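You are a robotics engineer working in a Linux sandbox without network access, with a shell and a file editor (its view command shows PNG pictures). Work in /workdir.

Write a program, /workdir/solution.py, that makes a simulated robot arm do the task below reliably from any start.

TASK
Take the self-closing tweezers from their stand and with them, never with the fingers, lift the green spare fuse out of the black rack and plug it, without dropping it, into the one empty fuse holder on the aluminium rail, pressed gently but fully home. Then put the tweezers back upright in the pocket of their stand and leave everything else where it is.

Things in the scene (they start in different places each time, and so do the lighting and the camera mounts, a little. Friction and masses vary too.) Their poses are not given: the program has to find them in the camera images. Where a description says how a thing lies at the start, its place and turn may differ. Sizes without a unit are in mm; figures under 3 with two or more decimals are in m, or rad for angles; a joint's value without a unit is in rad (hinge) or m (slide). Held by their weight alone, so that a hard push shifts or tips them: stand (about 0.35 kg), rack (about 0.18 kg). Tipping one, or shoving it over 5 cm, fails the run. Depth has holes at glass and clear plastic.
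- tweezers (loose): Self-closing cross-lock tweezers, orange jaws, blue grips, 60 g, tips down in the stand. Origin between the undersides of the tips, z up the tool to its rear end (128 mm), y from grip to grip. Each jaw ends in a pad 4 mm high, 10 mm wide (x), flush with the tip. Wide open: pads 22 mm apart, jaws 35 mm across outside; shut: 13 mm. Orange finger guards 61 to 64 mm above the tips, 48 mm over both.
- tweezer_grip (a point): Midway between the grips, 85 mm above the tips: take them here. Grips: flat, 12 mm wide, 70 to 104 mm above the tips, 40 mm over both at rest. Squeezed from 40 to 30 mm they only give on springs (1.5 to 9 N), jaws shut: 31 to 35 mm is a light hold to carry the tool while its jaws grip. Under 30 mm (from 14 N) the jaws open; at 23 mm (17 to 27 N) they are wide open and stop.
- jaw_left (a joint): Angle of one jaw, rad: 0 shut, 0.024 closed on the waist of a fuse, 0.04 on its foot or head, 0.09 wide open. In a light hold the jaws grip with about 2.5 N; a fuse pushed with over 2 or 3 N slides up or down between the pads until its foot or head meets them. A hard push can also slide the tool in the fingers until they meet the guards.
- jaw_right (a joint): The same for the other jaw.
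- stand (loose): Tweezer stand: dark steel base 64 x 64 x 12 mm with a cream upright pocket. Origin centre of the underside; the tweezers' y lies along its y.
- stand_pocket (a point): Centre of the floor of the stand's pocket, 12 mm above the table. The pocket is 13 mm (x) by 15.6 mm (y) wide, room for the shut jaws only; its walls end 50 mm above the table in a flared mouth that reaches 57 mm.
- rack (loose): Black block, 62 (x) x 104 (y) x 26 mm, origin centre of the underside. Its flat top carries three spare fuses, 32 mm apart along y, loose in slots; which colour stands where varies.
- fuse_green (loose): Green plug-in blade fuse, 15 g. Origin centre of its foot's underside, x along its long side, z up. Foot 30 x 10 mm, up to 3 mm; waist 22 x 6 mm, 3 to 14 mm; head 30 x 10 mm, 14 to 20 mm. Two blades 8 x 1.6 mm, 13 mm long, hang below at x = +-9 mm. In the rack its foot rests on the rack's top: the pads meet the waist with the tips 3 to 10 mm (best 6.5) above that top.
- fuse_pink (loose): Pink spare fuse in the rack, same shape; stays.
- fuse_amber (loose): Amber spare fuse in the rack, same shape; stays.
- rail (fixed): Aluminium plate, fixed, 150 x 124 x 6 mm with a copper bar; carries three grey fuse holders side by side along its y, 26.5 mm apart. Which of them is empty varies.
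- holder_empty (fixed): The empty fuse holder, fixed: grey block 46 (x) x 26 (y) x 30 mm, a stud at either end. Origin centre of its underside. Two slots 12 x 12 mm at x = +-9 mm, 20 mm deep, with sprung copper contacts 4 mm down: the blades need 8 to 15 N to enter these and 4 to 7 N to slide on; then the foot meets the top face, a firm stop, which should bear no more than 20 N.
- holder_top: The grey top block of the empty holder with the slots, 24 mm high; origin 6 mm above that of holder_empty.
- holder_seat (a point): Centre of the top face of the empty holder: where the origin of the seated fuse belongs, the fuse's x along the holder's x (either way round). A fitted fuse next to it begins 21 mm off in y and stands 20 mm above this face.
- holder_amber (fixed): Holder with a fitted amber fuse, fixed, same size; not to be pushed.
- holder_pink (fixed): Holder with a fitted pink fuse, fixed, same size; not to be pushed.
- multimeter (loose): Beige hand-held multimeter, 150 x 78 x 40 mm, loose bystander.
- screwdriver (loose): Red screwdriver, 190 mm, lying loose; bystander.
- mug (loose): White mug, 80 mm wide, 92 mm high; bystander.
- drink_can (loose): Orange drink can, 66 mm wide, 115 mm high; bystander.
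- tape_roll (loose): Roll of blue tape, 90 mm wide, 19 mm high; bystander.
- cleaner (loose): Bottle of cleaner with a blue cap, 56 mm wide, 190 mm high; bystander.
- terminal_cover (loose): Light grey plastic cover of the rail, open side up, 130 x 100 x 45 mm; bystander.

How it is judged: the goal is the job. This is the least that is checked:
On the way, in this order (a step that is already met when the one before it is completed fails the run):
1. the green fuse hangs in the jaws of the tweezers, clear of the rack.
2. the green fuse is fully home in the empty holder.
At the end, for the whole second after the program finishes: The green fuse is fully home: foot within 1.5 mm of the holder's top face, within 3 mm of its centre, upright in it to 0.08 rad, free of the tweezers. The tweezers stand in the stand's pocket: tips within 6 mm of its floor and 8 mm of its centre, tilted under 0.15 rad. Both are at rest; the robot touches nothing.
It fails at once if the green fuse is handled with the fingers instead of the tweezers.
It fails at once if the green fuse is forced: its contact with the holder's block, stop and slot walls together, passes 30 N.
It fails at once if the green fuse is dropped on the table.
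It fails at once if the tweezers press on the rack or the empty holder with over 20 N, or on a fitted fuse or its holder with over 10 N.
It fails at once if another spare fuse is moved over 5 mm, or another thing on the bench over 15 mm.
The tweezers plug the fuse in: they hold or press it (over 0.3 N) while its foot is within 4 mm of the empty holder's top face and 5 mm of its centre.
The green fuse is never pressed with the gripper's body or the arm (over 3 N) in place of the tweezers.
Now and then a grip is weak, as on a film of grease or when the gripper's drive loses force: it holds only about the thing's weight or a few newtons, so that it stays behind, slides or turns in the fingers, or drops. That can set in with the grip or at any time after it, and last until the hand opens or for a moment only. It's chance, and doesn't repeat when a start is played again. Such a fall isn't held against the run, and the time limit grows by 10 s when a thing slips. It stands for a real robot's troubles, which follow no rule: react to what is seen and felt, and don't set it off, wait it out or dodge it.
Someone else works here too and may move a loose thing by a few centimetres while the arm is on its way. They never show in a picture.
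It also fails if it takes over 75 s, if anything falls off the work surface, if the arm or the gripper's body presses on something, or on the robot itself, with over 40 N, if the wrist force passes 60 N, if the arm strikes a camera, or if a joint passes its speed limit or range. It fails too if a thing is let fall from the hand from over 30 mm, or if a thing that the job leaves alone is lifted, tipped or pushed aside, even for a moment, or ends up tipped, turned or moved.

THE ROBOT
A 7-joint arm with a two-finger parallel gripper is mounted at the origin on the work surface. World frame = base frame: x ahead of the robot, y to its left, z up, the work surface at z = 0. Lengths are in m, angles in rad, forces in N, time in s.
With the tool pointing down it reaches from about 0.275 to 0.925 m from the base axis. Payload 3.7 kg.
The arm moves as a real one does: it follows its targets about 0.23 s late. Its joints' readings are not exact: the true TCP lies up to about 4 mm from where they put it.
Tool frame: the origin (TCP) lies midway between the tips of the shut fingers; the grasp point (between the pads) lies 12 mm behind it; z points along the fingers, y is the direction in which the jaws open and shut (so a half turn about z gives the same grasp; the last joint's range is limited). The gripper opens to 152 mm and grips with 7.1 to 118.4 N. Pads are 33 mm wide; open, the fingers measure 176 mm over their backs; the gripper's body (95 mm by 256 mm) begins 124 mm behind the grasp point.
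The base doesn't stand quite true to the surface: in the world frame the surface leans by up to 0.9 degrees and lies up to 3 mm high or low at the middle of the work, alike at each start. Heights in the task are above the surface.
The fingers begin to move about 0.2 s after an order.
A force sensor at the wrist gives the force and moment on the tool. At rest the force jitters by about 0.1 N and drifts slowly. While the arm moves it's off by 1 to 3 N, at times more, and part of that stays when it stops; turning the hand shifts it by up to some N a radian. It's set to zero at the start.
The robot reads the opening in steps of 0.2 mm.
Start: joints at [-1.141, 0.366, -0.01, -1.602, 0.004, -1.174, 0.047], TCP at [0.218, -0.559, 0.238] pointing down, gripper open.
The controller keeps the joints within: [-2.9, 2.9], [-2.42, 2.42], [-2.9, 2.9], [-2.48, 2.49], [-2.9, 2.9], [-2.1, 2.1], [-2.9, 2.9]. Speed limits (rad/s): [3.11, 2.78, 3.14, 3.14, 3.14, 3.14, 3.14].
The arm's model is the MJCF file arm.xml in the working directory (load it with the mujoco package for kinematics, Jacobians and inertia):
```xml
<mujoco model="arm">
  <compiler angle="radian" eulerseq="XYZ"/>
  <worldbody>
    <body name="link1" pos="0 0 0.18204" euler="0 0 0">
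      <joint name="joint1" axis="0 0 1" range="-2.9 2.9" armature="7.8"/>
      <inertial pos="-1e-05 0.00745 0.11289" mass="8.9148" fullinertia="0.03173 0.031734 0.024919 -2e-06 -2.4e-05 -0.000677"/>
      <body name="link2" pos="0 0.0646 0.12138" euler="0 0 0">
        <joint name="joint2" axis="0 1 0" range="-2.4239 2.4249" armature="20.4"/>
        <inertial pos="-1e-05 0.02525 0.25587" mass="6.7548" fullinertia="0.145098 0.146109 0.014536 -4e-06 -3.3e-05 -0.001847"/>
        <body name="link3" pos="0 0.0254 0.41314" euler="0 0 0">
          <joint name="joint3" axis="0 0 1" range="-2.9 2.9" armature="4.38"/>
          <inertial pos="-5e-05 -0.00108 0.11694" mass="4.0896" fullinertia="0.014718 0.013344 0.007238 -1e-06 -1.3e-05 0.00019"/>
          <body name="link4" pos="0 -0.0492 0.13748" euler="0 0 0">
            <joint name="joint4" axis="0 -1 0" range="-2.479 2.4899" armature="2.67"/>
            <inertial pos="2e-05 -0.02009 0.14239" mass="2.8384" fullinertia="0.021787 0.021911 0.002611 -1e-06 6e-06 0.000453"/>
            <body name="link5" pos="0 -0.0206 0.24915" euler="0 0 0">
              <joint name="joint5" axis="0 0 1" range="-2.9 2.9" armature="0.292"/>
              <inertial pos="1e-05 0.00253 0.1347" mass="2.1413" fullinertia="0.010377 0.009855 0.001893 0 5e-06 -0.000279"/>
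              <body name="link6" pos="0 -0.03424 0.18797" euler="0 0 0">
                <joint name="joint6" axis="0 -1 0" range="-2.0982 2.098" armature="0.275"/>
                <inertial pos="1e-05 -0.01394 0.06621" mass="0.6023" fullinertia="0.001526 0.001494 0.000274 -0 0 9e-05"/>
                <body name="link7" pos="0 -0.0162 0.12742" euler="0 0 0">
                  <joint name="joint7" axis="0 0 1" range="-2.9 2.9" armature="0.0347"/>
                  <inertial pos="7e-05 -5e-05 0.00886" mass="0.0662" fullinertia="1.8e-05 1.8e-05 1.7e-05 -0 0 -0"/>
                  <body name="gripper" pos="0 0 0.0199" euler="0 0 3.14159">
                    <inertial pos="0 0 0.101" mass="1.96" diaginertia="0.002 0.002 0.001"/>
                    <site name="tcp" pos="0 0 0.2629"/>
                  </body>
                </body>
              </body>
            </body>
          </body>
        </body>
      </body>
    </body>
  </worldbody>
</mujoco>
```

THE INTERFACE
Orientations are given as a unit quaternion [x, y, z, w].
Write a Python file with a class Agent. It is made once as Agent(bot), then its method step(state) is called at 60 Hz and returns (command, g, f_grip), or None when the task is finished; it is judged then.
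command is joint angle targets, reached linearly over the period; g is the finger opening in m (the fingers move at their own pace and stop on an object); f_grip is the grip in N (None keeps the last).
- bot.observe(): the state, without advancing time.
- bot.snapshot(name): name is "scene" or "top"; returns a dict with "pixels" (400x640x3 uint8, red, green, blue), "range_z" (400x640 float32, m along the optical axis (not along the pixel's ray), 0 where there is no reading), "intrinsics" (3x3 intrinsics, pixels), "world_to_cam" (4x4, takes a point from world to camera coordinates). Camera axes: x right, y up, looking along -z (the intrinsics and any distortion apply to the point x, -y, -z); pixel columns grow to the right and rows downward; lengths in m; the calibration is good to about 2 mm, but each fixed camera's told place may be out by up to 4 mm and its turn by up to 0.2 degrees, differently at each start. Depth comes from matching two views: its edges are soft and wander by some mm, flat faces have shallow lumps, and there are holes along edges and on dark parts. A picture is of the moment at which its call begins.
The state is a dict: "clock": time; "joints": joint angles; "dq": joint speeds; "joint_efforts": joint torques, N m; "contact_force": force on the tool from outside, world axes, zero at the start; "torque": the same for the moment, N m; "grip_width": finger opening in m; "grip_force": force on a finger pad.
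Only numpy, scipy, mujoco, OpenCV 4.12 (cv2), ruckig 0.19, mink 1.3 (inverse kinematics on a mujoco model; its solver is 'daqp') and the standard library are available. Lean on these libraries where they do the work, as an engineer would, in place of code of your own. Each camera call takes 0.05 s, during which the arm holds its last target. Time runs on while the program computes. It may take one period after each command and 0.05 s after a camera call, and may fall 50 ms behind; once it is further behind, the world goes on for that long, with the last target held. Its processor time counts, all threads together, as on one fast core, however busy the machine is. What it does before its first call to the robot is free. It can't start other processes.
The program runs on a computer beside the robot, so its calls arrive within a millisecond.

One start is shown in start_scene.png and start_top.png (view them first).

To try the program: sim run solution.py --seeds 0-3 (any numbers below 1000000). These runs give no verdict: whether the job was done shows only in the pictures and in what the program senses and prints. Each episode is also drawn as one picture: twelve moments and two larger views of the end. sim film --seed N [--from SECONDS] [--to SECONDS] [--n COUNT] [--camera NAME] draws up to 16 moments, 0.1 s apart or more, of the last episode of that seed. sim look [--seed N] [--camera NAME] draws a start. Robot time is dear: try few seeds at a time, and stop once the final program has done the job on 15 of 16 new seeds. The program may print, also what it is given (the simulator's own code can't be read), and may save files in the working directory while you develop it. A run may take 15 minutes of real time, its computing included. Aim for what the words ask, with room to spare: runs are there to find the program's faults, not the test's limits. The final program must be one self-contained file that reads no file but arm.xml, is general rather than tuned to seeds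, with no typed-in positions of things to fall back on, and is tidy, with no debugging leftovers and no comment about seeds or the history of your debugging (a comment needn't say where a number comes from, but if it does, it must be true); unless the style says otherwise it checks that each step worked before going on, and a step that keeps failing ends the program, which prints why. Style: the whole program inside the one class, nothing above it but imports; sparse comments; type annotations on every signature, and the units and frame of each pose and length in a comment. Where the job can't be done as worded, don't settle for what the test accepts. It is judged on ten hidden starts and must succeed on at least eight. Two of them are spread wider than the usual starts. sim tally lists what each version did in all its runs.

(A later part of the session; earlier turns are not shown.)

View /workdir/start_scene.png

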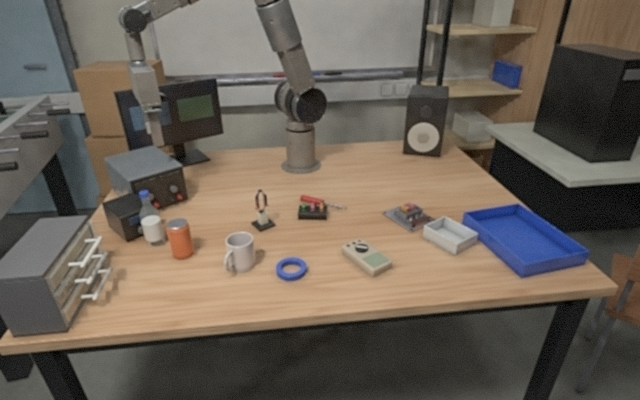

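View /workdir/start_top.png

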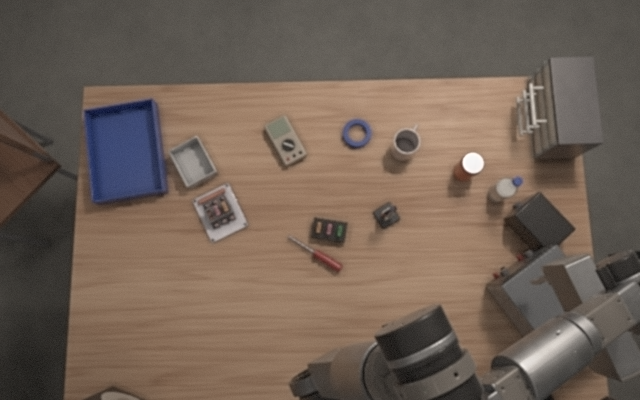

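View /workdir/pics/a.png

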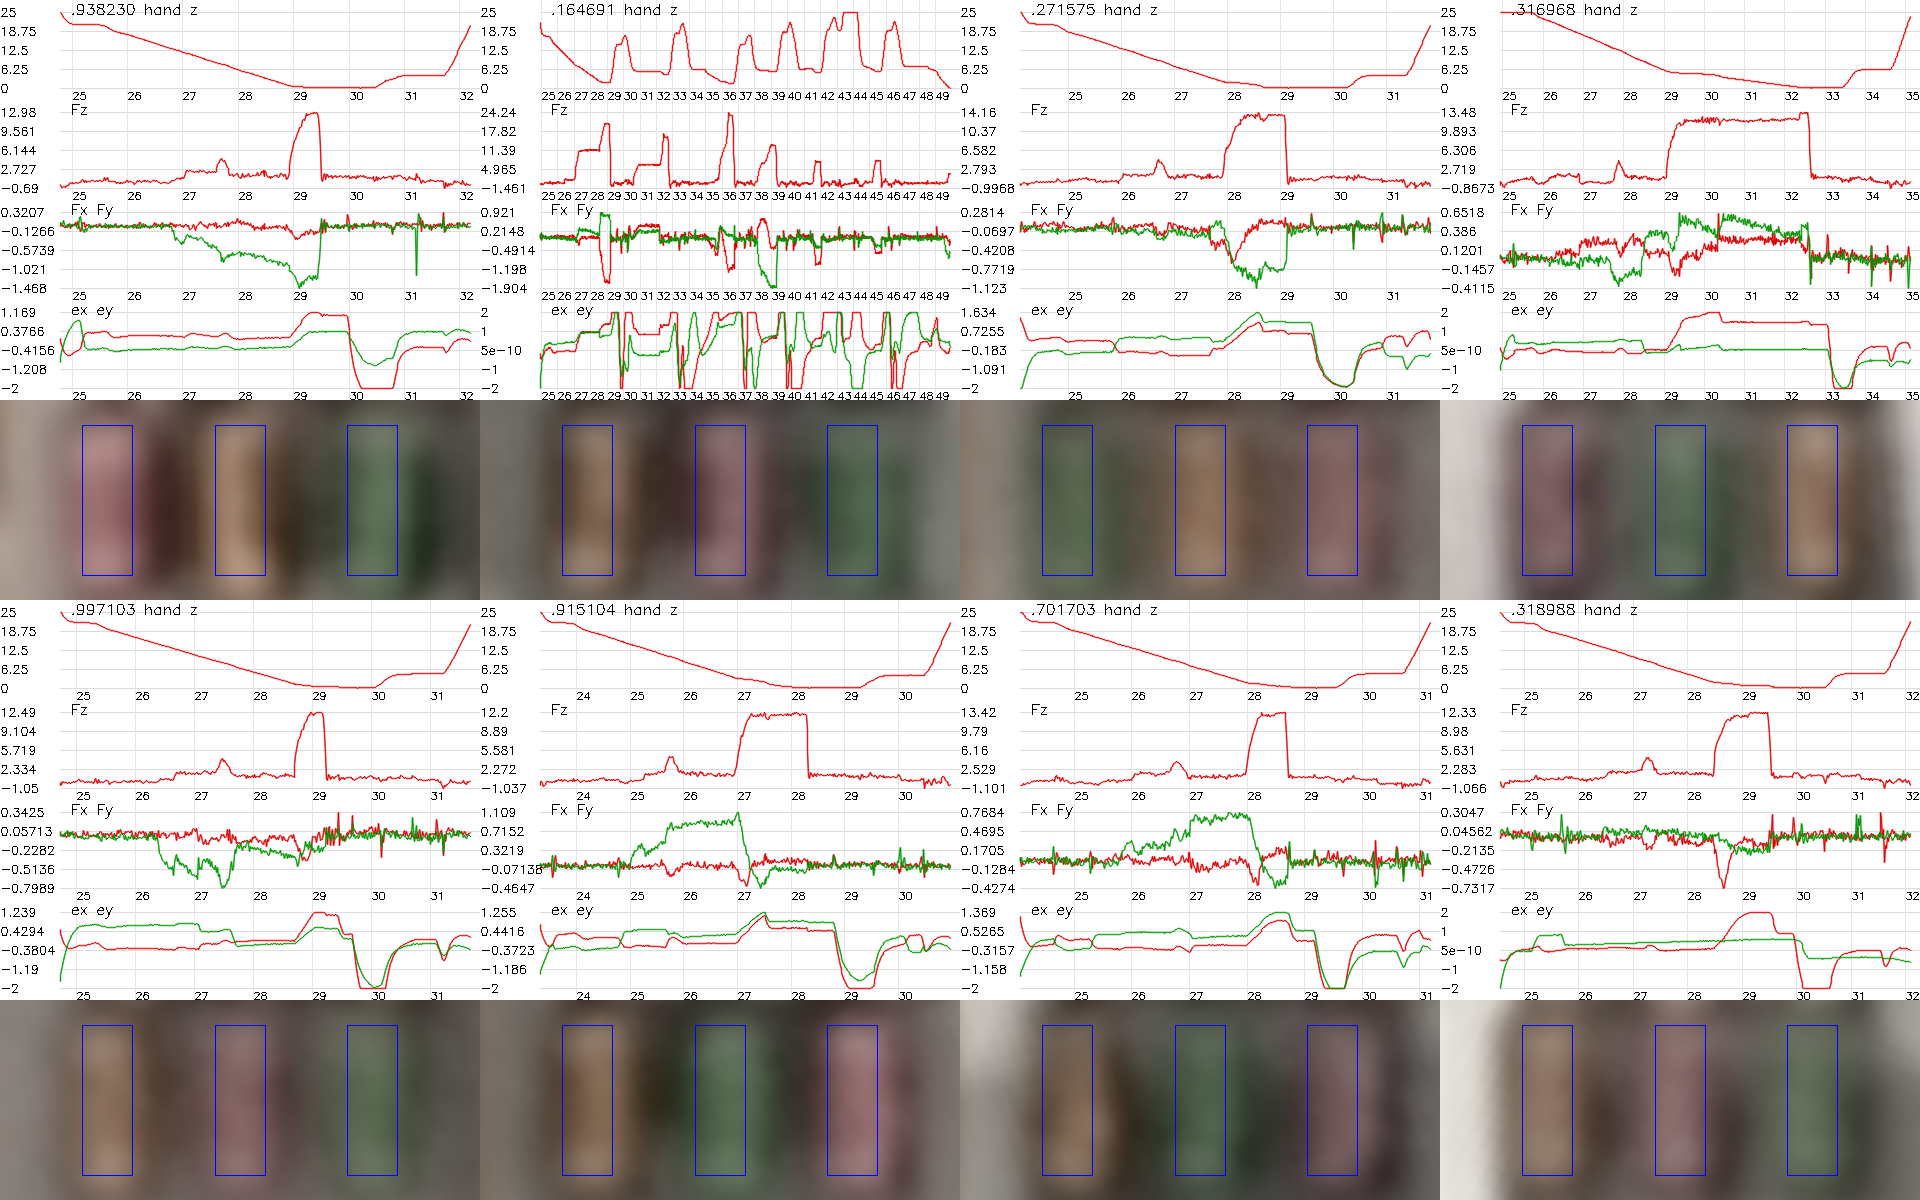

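```bash
cd /workdir && cat -n solution.py | sed -n 1,480p
```

```bash
cd /workdir && cat -n solution.py | sed -n 480,1000p
```

```bash
cd /workdir && cat dev/wrap.py dev/ed.py dev/pl.py dev/ins.py; ls -t data | head -20; sim tally
```

```text
     1	from collections.abc import Callable, Generator
     2	
     3	import cv2
     4	import mink
     5	import mujoco
     6	import numpy as np
     7	import ruckig
     8	from scipy.spatial.transform import Rotation
     9	
    10	
    11	class Agent:
    12	    """Plugs the green fuse into the empty holder with the tweezers.
    13	
    14	    Units are m, rad, N and s unless marked mm. Poses are 4x4 matrices.
    15	    Bench frame: the world frame, levelled so that the work surface is z = 0.
    16	    Hand frame: origin at the TCP, z up the fingers, y from finger to finger.
    17	    A place is (x, y, yaw) in the bench frame.
    18	    """
    19	
    20	    Part = tuple[str, np.ndarray, np.ndarray]  # a box: material, pose, half sizes (m)
    21	    View = dict[str, np.ndarray]  # rgb, depth (m), K (pixels), pose (camera to bench)
    22	    Steps = Generator[None, None, None]
    23	    Check = Generator[None, None, bool]
    24	
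    25	    DT = 1 / 60
    26	    TRIES = 4
    27	    # Finger openings, m.
    28	    OPEN, FREE, LOOSE, HOLD, RELEASE, SPREAD = 0.080, 0.060, 0.038, 0.032, 0.0228, 0.0222
    29	    GRIP_FORCE, ENTRY_FORCE, HOME_FORCE = 40.0, 19.0, 12.0
    30	    # Heights in the bench frame, m.
    31	    POCKET_FLOOR, POCKET_MOUTH, RACK_TOP, SEAT, CARRY = 0.012, 0.057, 0.026, 0.036, 0.170
    32	    # Lengths along the tweezers from their tips, and along a fuse from its foot's underside, m.
    33	    GUARDS, PIVOT, REAR = 0.064, 0.087, 0.128
    34	    FOOT, WAIST, HEAD, BLADES = 0.003, 0.0055, 0.020, 0.013
    35	    # Room between fingertips and guards, m: without it the jaws jam half open.
    36	    PLAY = 0.006
    37	    # How far the tips rise as the jaws go from shut to wide open, m.
    38	    JAW_RISE = 0.002
    39	    # Sideways distance between fuses, m.
    40	    RACK_PITCH, RAIL_PITCH = 0.032, 0.0265
    41	    THINGS = ("rack", "rail", "stand")
    42	    # Entries of the error estimate, m. The first nine are the true hand position less the read one,
    43	    # at each thing (bench frame); then the tips' x, y (hand frame) and the fuse's x, z in the jaws.
    44	    TOOL_X, TOOL_Y, FUSE_X, FUSE_Z = 9, 10, 11, 12
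    45	
    46	    def __init__(self, bot: object) -> None:
    47	        cv2.setNumThreads(1)
    48	        self.bot = bot
    49	        self.model = mujoco.MjModel.from_xml_path("arm.xml")
    50	        self.data = mujoco.MjData(self.model)
    51	        self.ik = mink.Configuration(self.model)
    52	        self.reach = mink.FrameTask("tcp", "site", 1.0, 1.0)
    53	        self.elbow = mink.PostureTask(self.model, [0, 0, 0.05, 0, 0, 0, 0])
    54	        self.elbow.set_target(np.zeros(7))
    55	        self.planner = ruckig.Ruckig(5, self.DT)
    56	        self.state = bot.observe()
    57	        self.ik.update(self.state["joints"])
    58	        self.opening = self.OPEN
    59	        self.nudge = np.zeros(7)  # added to the joint targets, rad
    60	        # Hand target by the joint readings: x, y, z (m), yaw, pitch (rad), bench frame.
    61	        self.target, self.velocity, self.acceleration = np.zeros((3, 5))
    62	        self.error, self.covariance = np.zeros(13), np.zeros((13, 13))
    63	        self.covariance[:9, :9] = (np.kron(np.ones((3, 3)), np.diag([0.004, 0.004, 0.0035]) ** 2)
    64	                                   + np.kron(np.eye(3), np.diag([0.001, 0.002, 0.0007]) ** 2))
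    65	        # The guards' distance below the fingertips (m) and the tweezers' turn about y (rad), hand frame.
    66	        self.slid = self.turned = 0.0
    67	        self.places: dict[str, np.ndarray] = {}
    68	        self.scene_shift: dict[str, np.ndarray] = {}  # scene less top camera, bench frame, m
    69	        self.cameras: dict[str, np.ndarray] = {}  # camera to bench poses
    70	        self.tool_out = self.loaded = False
    71	        self.empty_grip = 0.0
    72	        self.unseen = ""  # a thing that only the top camera could make out
    73	        self.script = self._job()
    74	
    75	    def step(self, state: dict) -> tuple[np.ndarray, float, float] | None:
    76	        self.state = state
    77	        try:
    78	            next(self.script)
    79	        except StopIteration:
    80	            return None
    81	        except RuntimeError as reason:
    82	            print(f"Gave up at {state['clock']:.1f} s: {reason}")
    83	            return None
    84	        tcp = np.linalg.inv(self.to_bench) @ self._pose(*self.target) @ np.diag([1, -1, -1, 1])
    85	        self.reach.set_target(mink.SE3.from_matrix(tcp))
    86	        for _ in range(2):
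    87	            rates = mink.solve_ik(self.ik, [self.reach, self.elbow], self.DT, "daqp", 1e-6)
    88	            self.ik.integrate_inplace(np.clip(rates, -1.2, 1.2), self.DT)
    89	        return self.ik.q + self.nudge, self.opening, self.GRIP_FORCE
    90	
    91	    # ---- The job ----
    92	
    93	    def _job(self) -> Steps:
    94	        self._survey()
    95	        self.target = self._coordinates(self._hand())
    96	        yield from self._repeat(self._take_tweezers, "could not take the tweezers")
    97	        yield from self._repeat(self._take_fuse, "could not lift the green fuse")
    98	        yield from self._repeat(self._plug_fuse, "could not plug the fuse in")
    99	        yield from self._repeat(self._release_fuse, "could not let go of the fuse")
   100	        seated = self._is_seated(self._picture("scene"))
   101	        yield from self._repeat(self._stow_tweezers, "could not put the tweezers back")
   102	        if not seated:
   103	            raise RuntimeError("the fuse does not look seated")
   104	        print(f"Done at {self.state['clock']:.1f} s")
   105	
   106	    def _repeat(self, attempt: Callable[[], Check], failure: str) -> Steps:
   107	        for _ in range(self.TRIES):
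   108	            if (yield from attempt()):
   109	                return
   110	        raise RuntimeError(failure)
   111	
   112	    def _report(self, trouble: str) -> bool:
   113	        print(f"{self.state['clock']:.1f} s: {trouble}")
   114	        return False
   115	
   116	    def _take_tweezers(self) -> Check:
   117	        self.opening = self.OPEN
   118	        self._forget_grasp()
   119	        yield from self._go_above("stand", self.POCKET_FLOOR + self.REAR - self.GUARDS + 0.02)
   120	        view = self._picture("scene")
   121	        if not (yield from self._confirm("stand", view)):
   122	            return False
   123	        position, axes, misfit = self._sight("hand", "stand", view, ("finger", "shin"))
   124	        if misfit < 0.5:
   125	            self._learn("hand", position, axes[0], 0.0007)
   126	            self._learn("hand", position, axes[1], 0.0015)
   127	        yield from self._travel(self._aim("stand", self.POCKET_FLOOR + 0.010), 0.12)
   128	        yield from self._settle(0.001)
   129	        if not (yield from self._confirm("stand", self._picture("scene"))):
   130	            return False
   131	        if not (yield from self._push_to_guards("stand", self.POCKET_FLOOR)):
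   132	            yield from self._set_fingers(self.OPEN)
   133	            yield from self._find_again("stand")
   134	            return self._report("the fingers did not meet the guards")
   135	        yield from self._regrip(self._aim("stand", self.POCKET_FLOOR + self.PLAY), self.HOLD)
   136	        self._reset(self.TOOL_X, 0.0, 0.004)
   137	        self._learn("tips", self._site("stand", 0)[:3, 3], self._hand()[:3, 0], 0.0008)
   138	        self.empty_grip = self.state["grip_force"]
   139	        if self.empty_grip < 4.0 or self.state["grip_width"] > self.HOLD + 0.002:
   140	            yield from self._set_fingers(self.OPEN)
   141	            return self._report("the grip on the tweezers is poor")
   142	        yield from self._rise(self.POCKET_MOUTH + 0.015, 0.1)
   143	        yield from self._settle(0.004)
   144	        self.tool_out = self.state["grip_force"] > 0.3
   145	        return self.tool_out or self._report("the tweezers stayed behind")
   146	
   147	    def _take_fuse(self) -> Check:
   148	        yield from self._go_above("rack", self.RACK_TOP + 0.04, self.SPREAD)
   149	        view = self._picture("scene")
   150	        if not self._sight_tool("rack", view) or not self._jaws_open():
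   151	            yield from self._repeat(self._stow_tweezers, "could not set the tweezers down")
   152	            yield from self._repeat(self._take_tweezers, "could not take the tweezers again")
   153	            return False
   154	        if not (yield from self._confirm("rack", view)):
   155	            return False
   156	        head = self.RACK_TOP + self.HEAD
   157	        yield from self._travel(self._aim("rack", head + 0.003), 0.06)
   158	        yield from self._settle()
   159	        zero = yield from self._tare()
   160	        for height, speed in ((head - 0.004, 0.010), (self.RACK_TOP + 0.0035, 0.025)):
   161	            if (yield from self._lower(self._aim("rack", height), speed, 3.0, zero)):
   162	                yield from self._find_again("rack")
   163	                return self._report("the jaws met something on the way down")
   164	        yield from self._settle()
   165	        yield from self._turn_upward(self._aim("rack", self.RACK_TOP + self.WAIST + self.JAW_RISE))
   166	        yield from self._set_fingers(self.HOLD)
   167	        # The wider the jaws are held, the more the grips' springs are eased.
   168	        if self.state["grip_force"] < 0.76 * self.empty_grip:
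   169	            yield from self._set_fingers(self.SPREAD, 0.001)
   170	            if self._jaws_open():
   171	                return self._report("the pads missed the fuse's waist")
   172	            yield from self._set_fingers(self.HOLD)
   173	        self.loaded = True
   174	        self._reset(self.FUSE_X, 0.0, 0.01)
   175	        self._reset(self.FUSE_Z, -self.WAIST, 0.01)
   176	        foot = self._site("rack", self.RACK_TOP)
   177	        self._learn("fuse", foot[:3, 3], foot[:3, 0], 0.0006)
   178	        self._learn("fuse", foot[:3, 3], foot[:3, 2], 0.0002)
   179	        yield from self._rise(self.RACK_TOP + 0.022, 0.04, 0.004)
   180	        yield from self._rise(self.RACK_TOP + 0.055, 0.12)
   181	        yield from self._settle(0.0015)
   182	        view = self._picture("scene")
   183	        if self.state["grip_force"] > 0.92 * self.empty_grip:
   184	            self.loaded = False
   185	            yield from self._find_again("rack")
   186	            return self._report("the fuse stayed in the rack")
   187	        self._sight_tool("rack", view)
   188	        return True
   189	
   190	    def _plug_fuse(self) -> Check:
   191	        yield from self._go_above("rail", self.SEAT + 0.04)
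   192	        self._sight_tool("rail", self._picture("scene"))
   193	        if self.state["grip_force"] > 0.95 * self.empty_grip:
   194	            raise RuntimeError("the fuse is no longer in the jaws")
   195	        touch = self.SEAT + self.BLADES
   196	        length = np.r_[self._site("rail", 0)[:2, 0], 0, 0, 0]
   197	        first, side = self._aim("rail", touch), 1.0
   198	        for along in (0.0, 0.0032, -0.0032, 0.006, -0.006):
   199	            goal = first + side * along * length
   200	            goal[2] = self._aim("rail", touch + 0.0025)[2]
   201	            yield from self._travel(goal, 0.06)
   202	            yield from self._settle(0.0008, 1.5)
   203	            zero = yield from self._tare()
   204	            # A push slides the fuse in the jaws until its foot meets the pads.
   205	            self._reset(self.FUSE_Z, -self.FOOT)
   206	            if not (yield from self._lower(self._aim("rail", touch - 0.002), 0.006, 5.5, zero)):
   207	                if (yield from self._press_home(zero)):
   208	                    return True
   209	            height = self._held("fuse")[2, 3]
   210	            self._report(f"the fuse stopped {(height - self.SEAT) * 1e3:.1f} mm above its seat")
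   211	            if abs(height - touch) < 0.004:
   212	                self._learn_height(touch)
   213	            if not along:
   214	                side = np.copysign(1.0, (self._aim("rail", touch) - first) @ length)
   215	            yield from self._lift_off()
   216	            yield from self._rise(touch + 0.012, 0.06)
   217	        return False
   218	
   219	    def _press_home(self, zero: float) -> Check:
   220	        # The push slides the tweezers in the fingers until the guards stop them.
   221	        play, self.slid = self.slid, 0.0
   222	        if not (yield from self._lower(self._aim("rail", self.SEAT + 0.0025), 0.006, self.ENTRY_FORCE, zero)):
   223	            if not (yield from self._lower(self._aim("rail", self.SEAT - 0.005), 0.004, self.HOME_FORCE, zero)):
   224	                raise RuntimeError("the fuse met no stop in the holder")
   225	        gap = self._held("fuse")[2, 3] - self.SEAT
   226	        if gap > self.PLAY + 0.001:
   227	            return False
   228	        self.slid = float(np.clip(gap, 0.0, play))
   229	        return True
   230	
   231	    def _release_fuse(self) -> Check:
   232	        goal = self.target.copy()
   233	        goal[2] = self._hand()[2, 3] + max(self.PLAY - self.slid, 0.004)
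   234	        yield from self._regrip(goal, self.RELEASE)
   235	        if not self._jaws_open():
   236	            return False
   237	        self.loaded = False
   238	        yield from self._rise(self.SEAT + self.HEAD + 0.004, 0.04, 0.004)
   239	        yield from self._rise(self.SEAT + 0.05, 0.1)
   240	        yield from self._settle(0.0015)
   241	        if self.state["grip_force"] > 0.3:
   242	            self._sight_tool("rail", self._picture("scene"))
   243	            if self._held("tips")[2, 3] > self.SEAT + self.HEAD + 0.002:
   244	                return True
   245	        self._report("the tweezers stayed on the fuse")
   246	        self.loaded = True
   247	        if not (yield from self._push_to_guards("rail", self.SEAT)):
   248	            raise RuntimeError("the tweezers fell out of the fingers")
   249	        return False
   250	
   251	    def _stow_tweezers(self) -> Check:
   252	        yield from self._go_above("stand", self.POCKET_MOUTH + 0.025, self.HOLD)
   253	        view = self._picture("scene")
   254	        self._sight_tool("stand", view)
   255	        if not (yield from self._confirm("stand", view)):
   256	            return False
   257	        yield from self._travel(self._aim("stand", self.POCKET_MOUTH + 0.003), 0.08)
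   258	        yield from self._settle()
   259	        zero = yield from self._tare()
   260	        for height, speed in ((self.POCKET_MOUTH - 0.011, 0.012), (self.POCKET_FLOOR + 0.004, 0.04),
   261	                              (self.POCKET_FLOOR - 0.003, 0.008)):
   262	            if (yield from self._lower(self._aim("stand", height), speed, 5.0, zero)):
   263	                break
   264	        if self._held("tips")[2, 3] > self.POCKET_FLOOR + 0.008:
   265	            yield from self._find_again("stand")
   266	            return self._report("the tweezers stuck above the pocket's floor")
   267	        yield from self._set_fingers(self.OPEN, 0.02)
   268	        self.tool_out = False
   269	        self._forget_grasp()
   270	        yield from self._rise(self.POCKET_FLOOR + self.REAR - self.GUARDS + 0.04, 0.2)
   271	        yield from self._settle(0.004)
   272	        if not self._is_standing(self._picture("scene")):
   273	            raise RuntimeError("the tweezers are not standing in the pocket")
   274	        return True
   275	
   276	    def _push_to_guards(self, name: str, height: float) -> Check:
   277	        """Slides the fingers down to the guards while what they hold rests at a bench height (m)."""
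   278	        yield from self._set_fingers(self.LOOSE)
   279	        zero = yield from self._tare()
   280	        self.slid = 0.0
   281	        if self.loaded:
   282	            self._reset(self.FUSE_Z, -self.FOOT)
   283	        for above, speed in ((0.010, 0.02), (-0.009, 0.007)):
   284	            if (yield from self._lower(self._aim(name, height + above), speed, 10.0, zero)):
   285	                self._learn_height(height + 0.0005)
   286	                return True
   287	        return False
   288	
   289	    def _regrip(self, goal: np.ndarray, opening: float) -> Steps:
   290	        """Takes the standing tweezers anew from a slightly higher target, clear of the guards."""
   291	        yield from self._set_fingers(self.FREE, 0.008)
   292	        before = self._hand()[2, 3]
   293	        yield from self._turn_upward(goal)
   294	        yield from self._set_fingers(opening, 0.001)
   295	        self._reset(self.TOOL_Y, 0.0)
   296	        self.slid += self._hand()[2, 3] - before
   297	
   298	    def _jaws_open(self) -> bool:
   299	        opened = self.state["grip_width"] < self.opening + 0.0015 and self.state["grip_force"] > 15.0
   300	        return opened or self._report("the jaws did not open")
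   301	
   302	    def _confirm(self, name: str, view: View) -> Check:
   303	        """True if a loose thing is where it was; otherwise finds it anew."""
   304	        expected = self.places[name] + self.scene_shift[name]
   305	        seen, misfit = self._refine(name, view, expected, False)
   306	        if misfit < 0.5 and np.linalg.norm((seen - expected)[:2] * [0.6, 1]) < 0.004 or self.unseen == name:
   307	            return True
   308	        before = self.places[name]
   309	        yield from self._find_again(name)
   310	        if np.linalg.norm((self.places[name] - before)[:2]) < 0.003:
   311	            self.unseen = name
   312	        return False
   313	
   314	    def _find_again(self, name: str) -> Steps:
   315	        """Swings the arm out of the top camera's view of a thing and finds that anew."""
   316	        self._report(f"looking for the {name} again")
   317	        yield from self._rise(self.CARRY, 0.3, 0.03)
   318	        x, y, _ = self.places[name]
   319	        bearing = np.arctan2(y, x) + (0.7 if y < 0 else -0.7)
   320	        aside = [0.45 * np.cos(bearing), 0.45 * np.sin(bearing), self.CARRY + self.GUARDS + self.slid]
   321	        yield from self._travel(np.r_[aside, self.target[3:]], 0.5)
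   322	        yield from self._settle(0.02)
   323	        self.backdrop = self._picture("scene")
   324	        self._locate(name, self._picture("top"), self.backdrop)
   325	
   326	    # ---- Motion; targets are x, y, z (m), yaw, pitch (rad) in the bench frame ----
   327	
   328	    def _go_above(self, name: str, height: float, opening: float | None = None) -> Steps:
   329	        """Brings the tips or the fuse to a bench height (m) above a thing."""
   330	        goal = self._aim(name, height)
   331	        # Stopping short leaves the base joint a move large enough to break its friction.
   332	        aside = np.array([-goal[1], goal[0]]) / np.hypot(*goal[:2])
   333	        goal[:2] += np.copysign(0.007, aside @ (self.target - goal)[:2]) * aside
   334	        if np.linalg.norm(goal[:2] - self.target[:2]) > 0.025:
   335	            yield from self._rise(self.CARRY, 0.3, 0.05)
   336	            over = goal + [0, 0, self.CARRY - height, 0, 0]
   337	            yield from self._travel(over, 0.5, 0.0 if self.tool_out else 0.04)
   338	            if self.tool_out:
   339	                yield from self._settle(0.02)
   340	                self.backdrop = self._picture("scene")
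   341	        self.opening = opening or self.opening
   342	        yield from self._travel(goal, 0.3)
   343	        yield from self._settle(0.0015)
   344	
   345	    def _rise(self, height: float, speed: float, blend: float = 0.0) -> Steps:
   346	        goal = self.target.copy()
   347	        goal[2] += height - self._held("fuse", self._pose(*self.target))[2, 3]
   348	        yield from self._travel(goal, speed, blend)
   349	
   350	    def _turn_upward(self, goal: np.ndarray) -> Steps:
   351	        """Ends a descent with a small rise. Joint friction makes the hand swerve as it
   352	        reverses, so this is done while it touches nothing."""
   353	        yield from self._travel(goal, 0.08)
   354	        for _ in range(150):
   355	            offset = self._hand()[:3, 3] - goal[:3]
   356	            if abs(offset[2]) < 0.0007 and np.linalg.norm(offset) < 0.0015:
   357	                return
   358	            yield
   359	
   360	    def _lift_off(self) -> Steps:
   361	        """Leaves a contact with the shoulder alone, since the wrist would break free first and drag."""
   362	        start = self._hand()[2, 3]
   363	        while self.nudge[1] > -0.04 and self._hand()[2, 3] < start + 0.0005:
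   364	            self.nudge[1] -= 0.06 * self.DT
   365	            yield
   366	        yield from self._wait(0.2)
   367	        rise = -self.nudge[1] * np.hypot(*self.target[:2])
   368	        for _ in range(20):
   369	            self.target[2] += rise / 20
   370	            self.nudge[1] += rise / 20 / np.hypot(*self.target[:2])
   371	            yield
   372	        self.nudge[1] = 0.0
   373	
   374	    def _wait(self, seconds: float) -> Steps:
   375	        for _ in range(round(seconds / self.DT)):
   376	            yield
   377	
   378	    def _travel(self, goal: np.ndarray, speed: float, blend: float = 0.0) -> Steps:
   379	        """Moves to a target, or hands over while still moving once within blend (m) of it."""
   380	        plan, out = ruckig.InputParameter(5), ruckig.OutputParameter(5)
   381	        plan.current_position, plan.target_position = list(self.target), list(goal)
   382	        plan.current_velocity, plan.current_acceleration = list(self.velocity), list(self.acceleration)
   383	        plan.max_velocity = [speed] * 3 + [1.2, 0.5]
   384	        plan.max_acceleration = [1.2] * 3 + [3.0, 2.0]
   385	        plan.max_jerk = [8.0] * 3 + [20.0, 20.0]
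   386	        plan.synchronization = ruckig.Synchronization.Phase
   387	        self.planner.reset()
   388	        while True:
   389	            result = self.planner.update(plan, out)
   390	            out.pass_to_input(plan)
   391	            self.target, self.velocity, self.acceleration = np.array(
   392	                [out.new_position, out.new_velocity, out.new_acceleration])
   393	            yield
   394	            if result != ruckig.Result.Working or np.linalg.norm((goal - self.target)[:3]) < blend:
   395	                return
   396	
   397	    def _lower(self, goal: np.ndarray, speed: float, limit: float, zero: float) -> Check:
   398	        """Goes straight down to a target's height; True if the upward force passed limit first."""
   399	        patience = 24
   400	        while patience:
   401	            force = self.state["contact_force"][2] - zero
   402	            if force > limit:
   403	                self.target[2] = max(self.target[2], self._hand()[2, 3] - 0.0002)
   404	                return True
   405	            if self.target[2] <= goal[2]:
   406	                arrived = self._hand()[2, 3] < goal[2] + 0.0004 + 0.2 * speed
   407	                patience = 0 if arrived else patience - 1
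   408	            easing = 1 - 0.6 * max(force, 0.0) / limit
   409	            self.target[2] -= np.clip(self.target[2] - goal[2], 0.0, speed * easing * self.DT)
   410	            yield
   411	        return False
   412	
   413	    def _settle(self, tolerance: float = 0.0007, patience: float = 0.8) -> Steps:
   414	        for _ in range(round(patience / self.DT)):
   415	            if np.linalg.norm(self._hand()[:3, 3] - self.target[:3]) < tolerance:
   416	                return
   417	            yield
   418	
   419	    def _tare(self) -> Generator[None, None, float]:
   420	        readings = []
   421	        for _ in range(8):
   422	            yield
   423	            readings.append(self.state["contact_force"][2])
   424	        return float(np.mean(readings))
   425	
   426	    def _set_fingers(self, opening: float, tolerance: float = 0.0008) -> Steps:
   427	        self.opening = opening
   428	        for _ in range(75):
   429	            if abs(self.state["grip_width"] - opening) < tolerance:
   430	                break
   431	            yield
   432	        yield from self._wait(0.1)
   433	
   434	    # ---- Where the hand and what it holds are ----
   435	
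   436	    @staticmethod
   437	    def _pose(x: float, y: float, z: float, yaw: float = 0.0, pitch: float = 0.0) -> np.ndarray:
   438	        pose = np.eye(4)
   439	        pose[:3, :3] = Rotation.from_euler("yz", [pitch, yaw]).as_matrix()
   440	        pose[:3, 3] = x, y, z
   441	        return pose
   442	
   443	    @staticmethod
   444	    def _coordinates(pose: np.ndarray) -> np.ndarray:
   445	        return np.r_[pose[:3, 3], np.arctan2(pose[1, 0], pose[0, 0]), -np.arcsin(pose[2, 0])]
   446	
   447	    def _hand(self) -> np.ndarray:
   448	        """The hand's pose in the bench frame by the joint readings."""
   449	        self.data.qpos[:] = self.state["joints"]
   450	        mujoco.mj_kinematics(self.model, self.data)
   451	        pose = np.eye(4)
   452	        pose[:3, :3] = self.data.site_xmat[0].reshape(3, 3) * [1, -1, -1]
   453	        pose[:3, 3] = self.data.site_xpos[0]
   454	        return self.to_bench @ pose
   455	
   456	    def _chain(self, point: str, hand: np.ndarray) -> tuple[np.ndarray, np.ndarray]:
   457	        """Nominal bench pose of "hand", "tips" or "fuse", and its position's Jacobian to the error."""
   458	        at = np.argmin([np.linalg.norm(self.places[name][:2] - hand[:2, 3]) for name in self.THINGS])
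   459	        jacobian = np.zeros((3, 13))
   460	        jacobian[:, 3 * at:3 * at + 3] = np.eye(3)
   461	        if point == "hand":
   462	            return hand.copy(), jacobian
   463	        jacobian[:, [self.TOOL_X, self.TOOL_Y]] = hand[:3, :2]
   464	        pivot = self._pose(0, 0, self.PIVOT - self.GUARDS - self.slid, 0, self.turned)
   465	        pose = hand @ pivot @ self._pose(0, 0, self.JAW_RISE * self._jaw_gap() / 22 - self.PIVOT)
   466	        if point == "fuse" and self.loaded:
   467	            jacobian[:, [self.FUSE_X, self.FUSE_Z]] = pose[:3, [0, 2]]
   468	        return pose, jacobian
   469	
   470	    def _jaw_gap(self) -> float:
   471	        """Distance between the pads, mm."""
   472	        return max(np.interp(self.state["grip_width"], [0.0226, 0.0295], [22, 0]), 6 * self.loaded)
   473	
   474	    def _held(self, point: str, hand: np.ndarray | None = None) -> np.ndarray:
   475	        """Best bench pose of a point of the chain; with empty jaws "fuse" stands for the tips."""
   476	        pose, jacobian = self._chain(point, self._hand() if hand is None else hand)
   477	        pose[:3, 3] += jacobian @ self.error
   478	        return pose
   479	
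   480	    def _site(self, name: str, height: float) -> np.ndarray:
```

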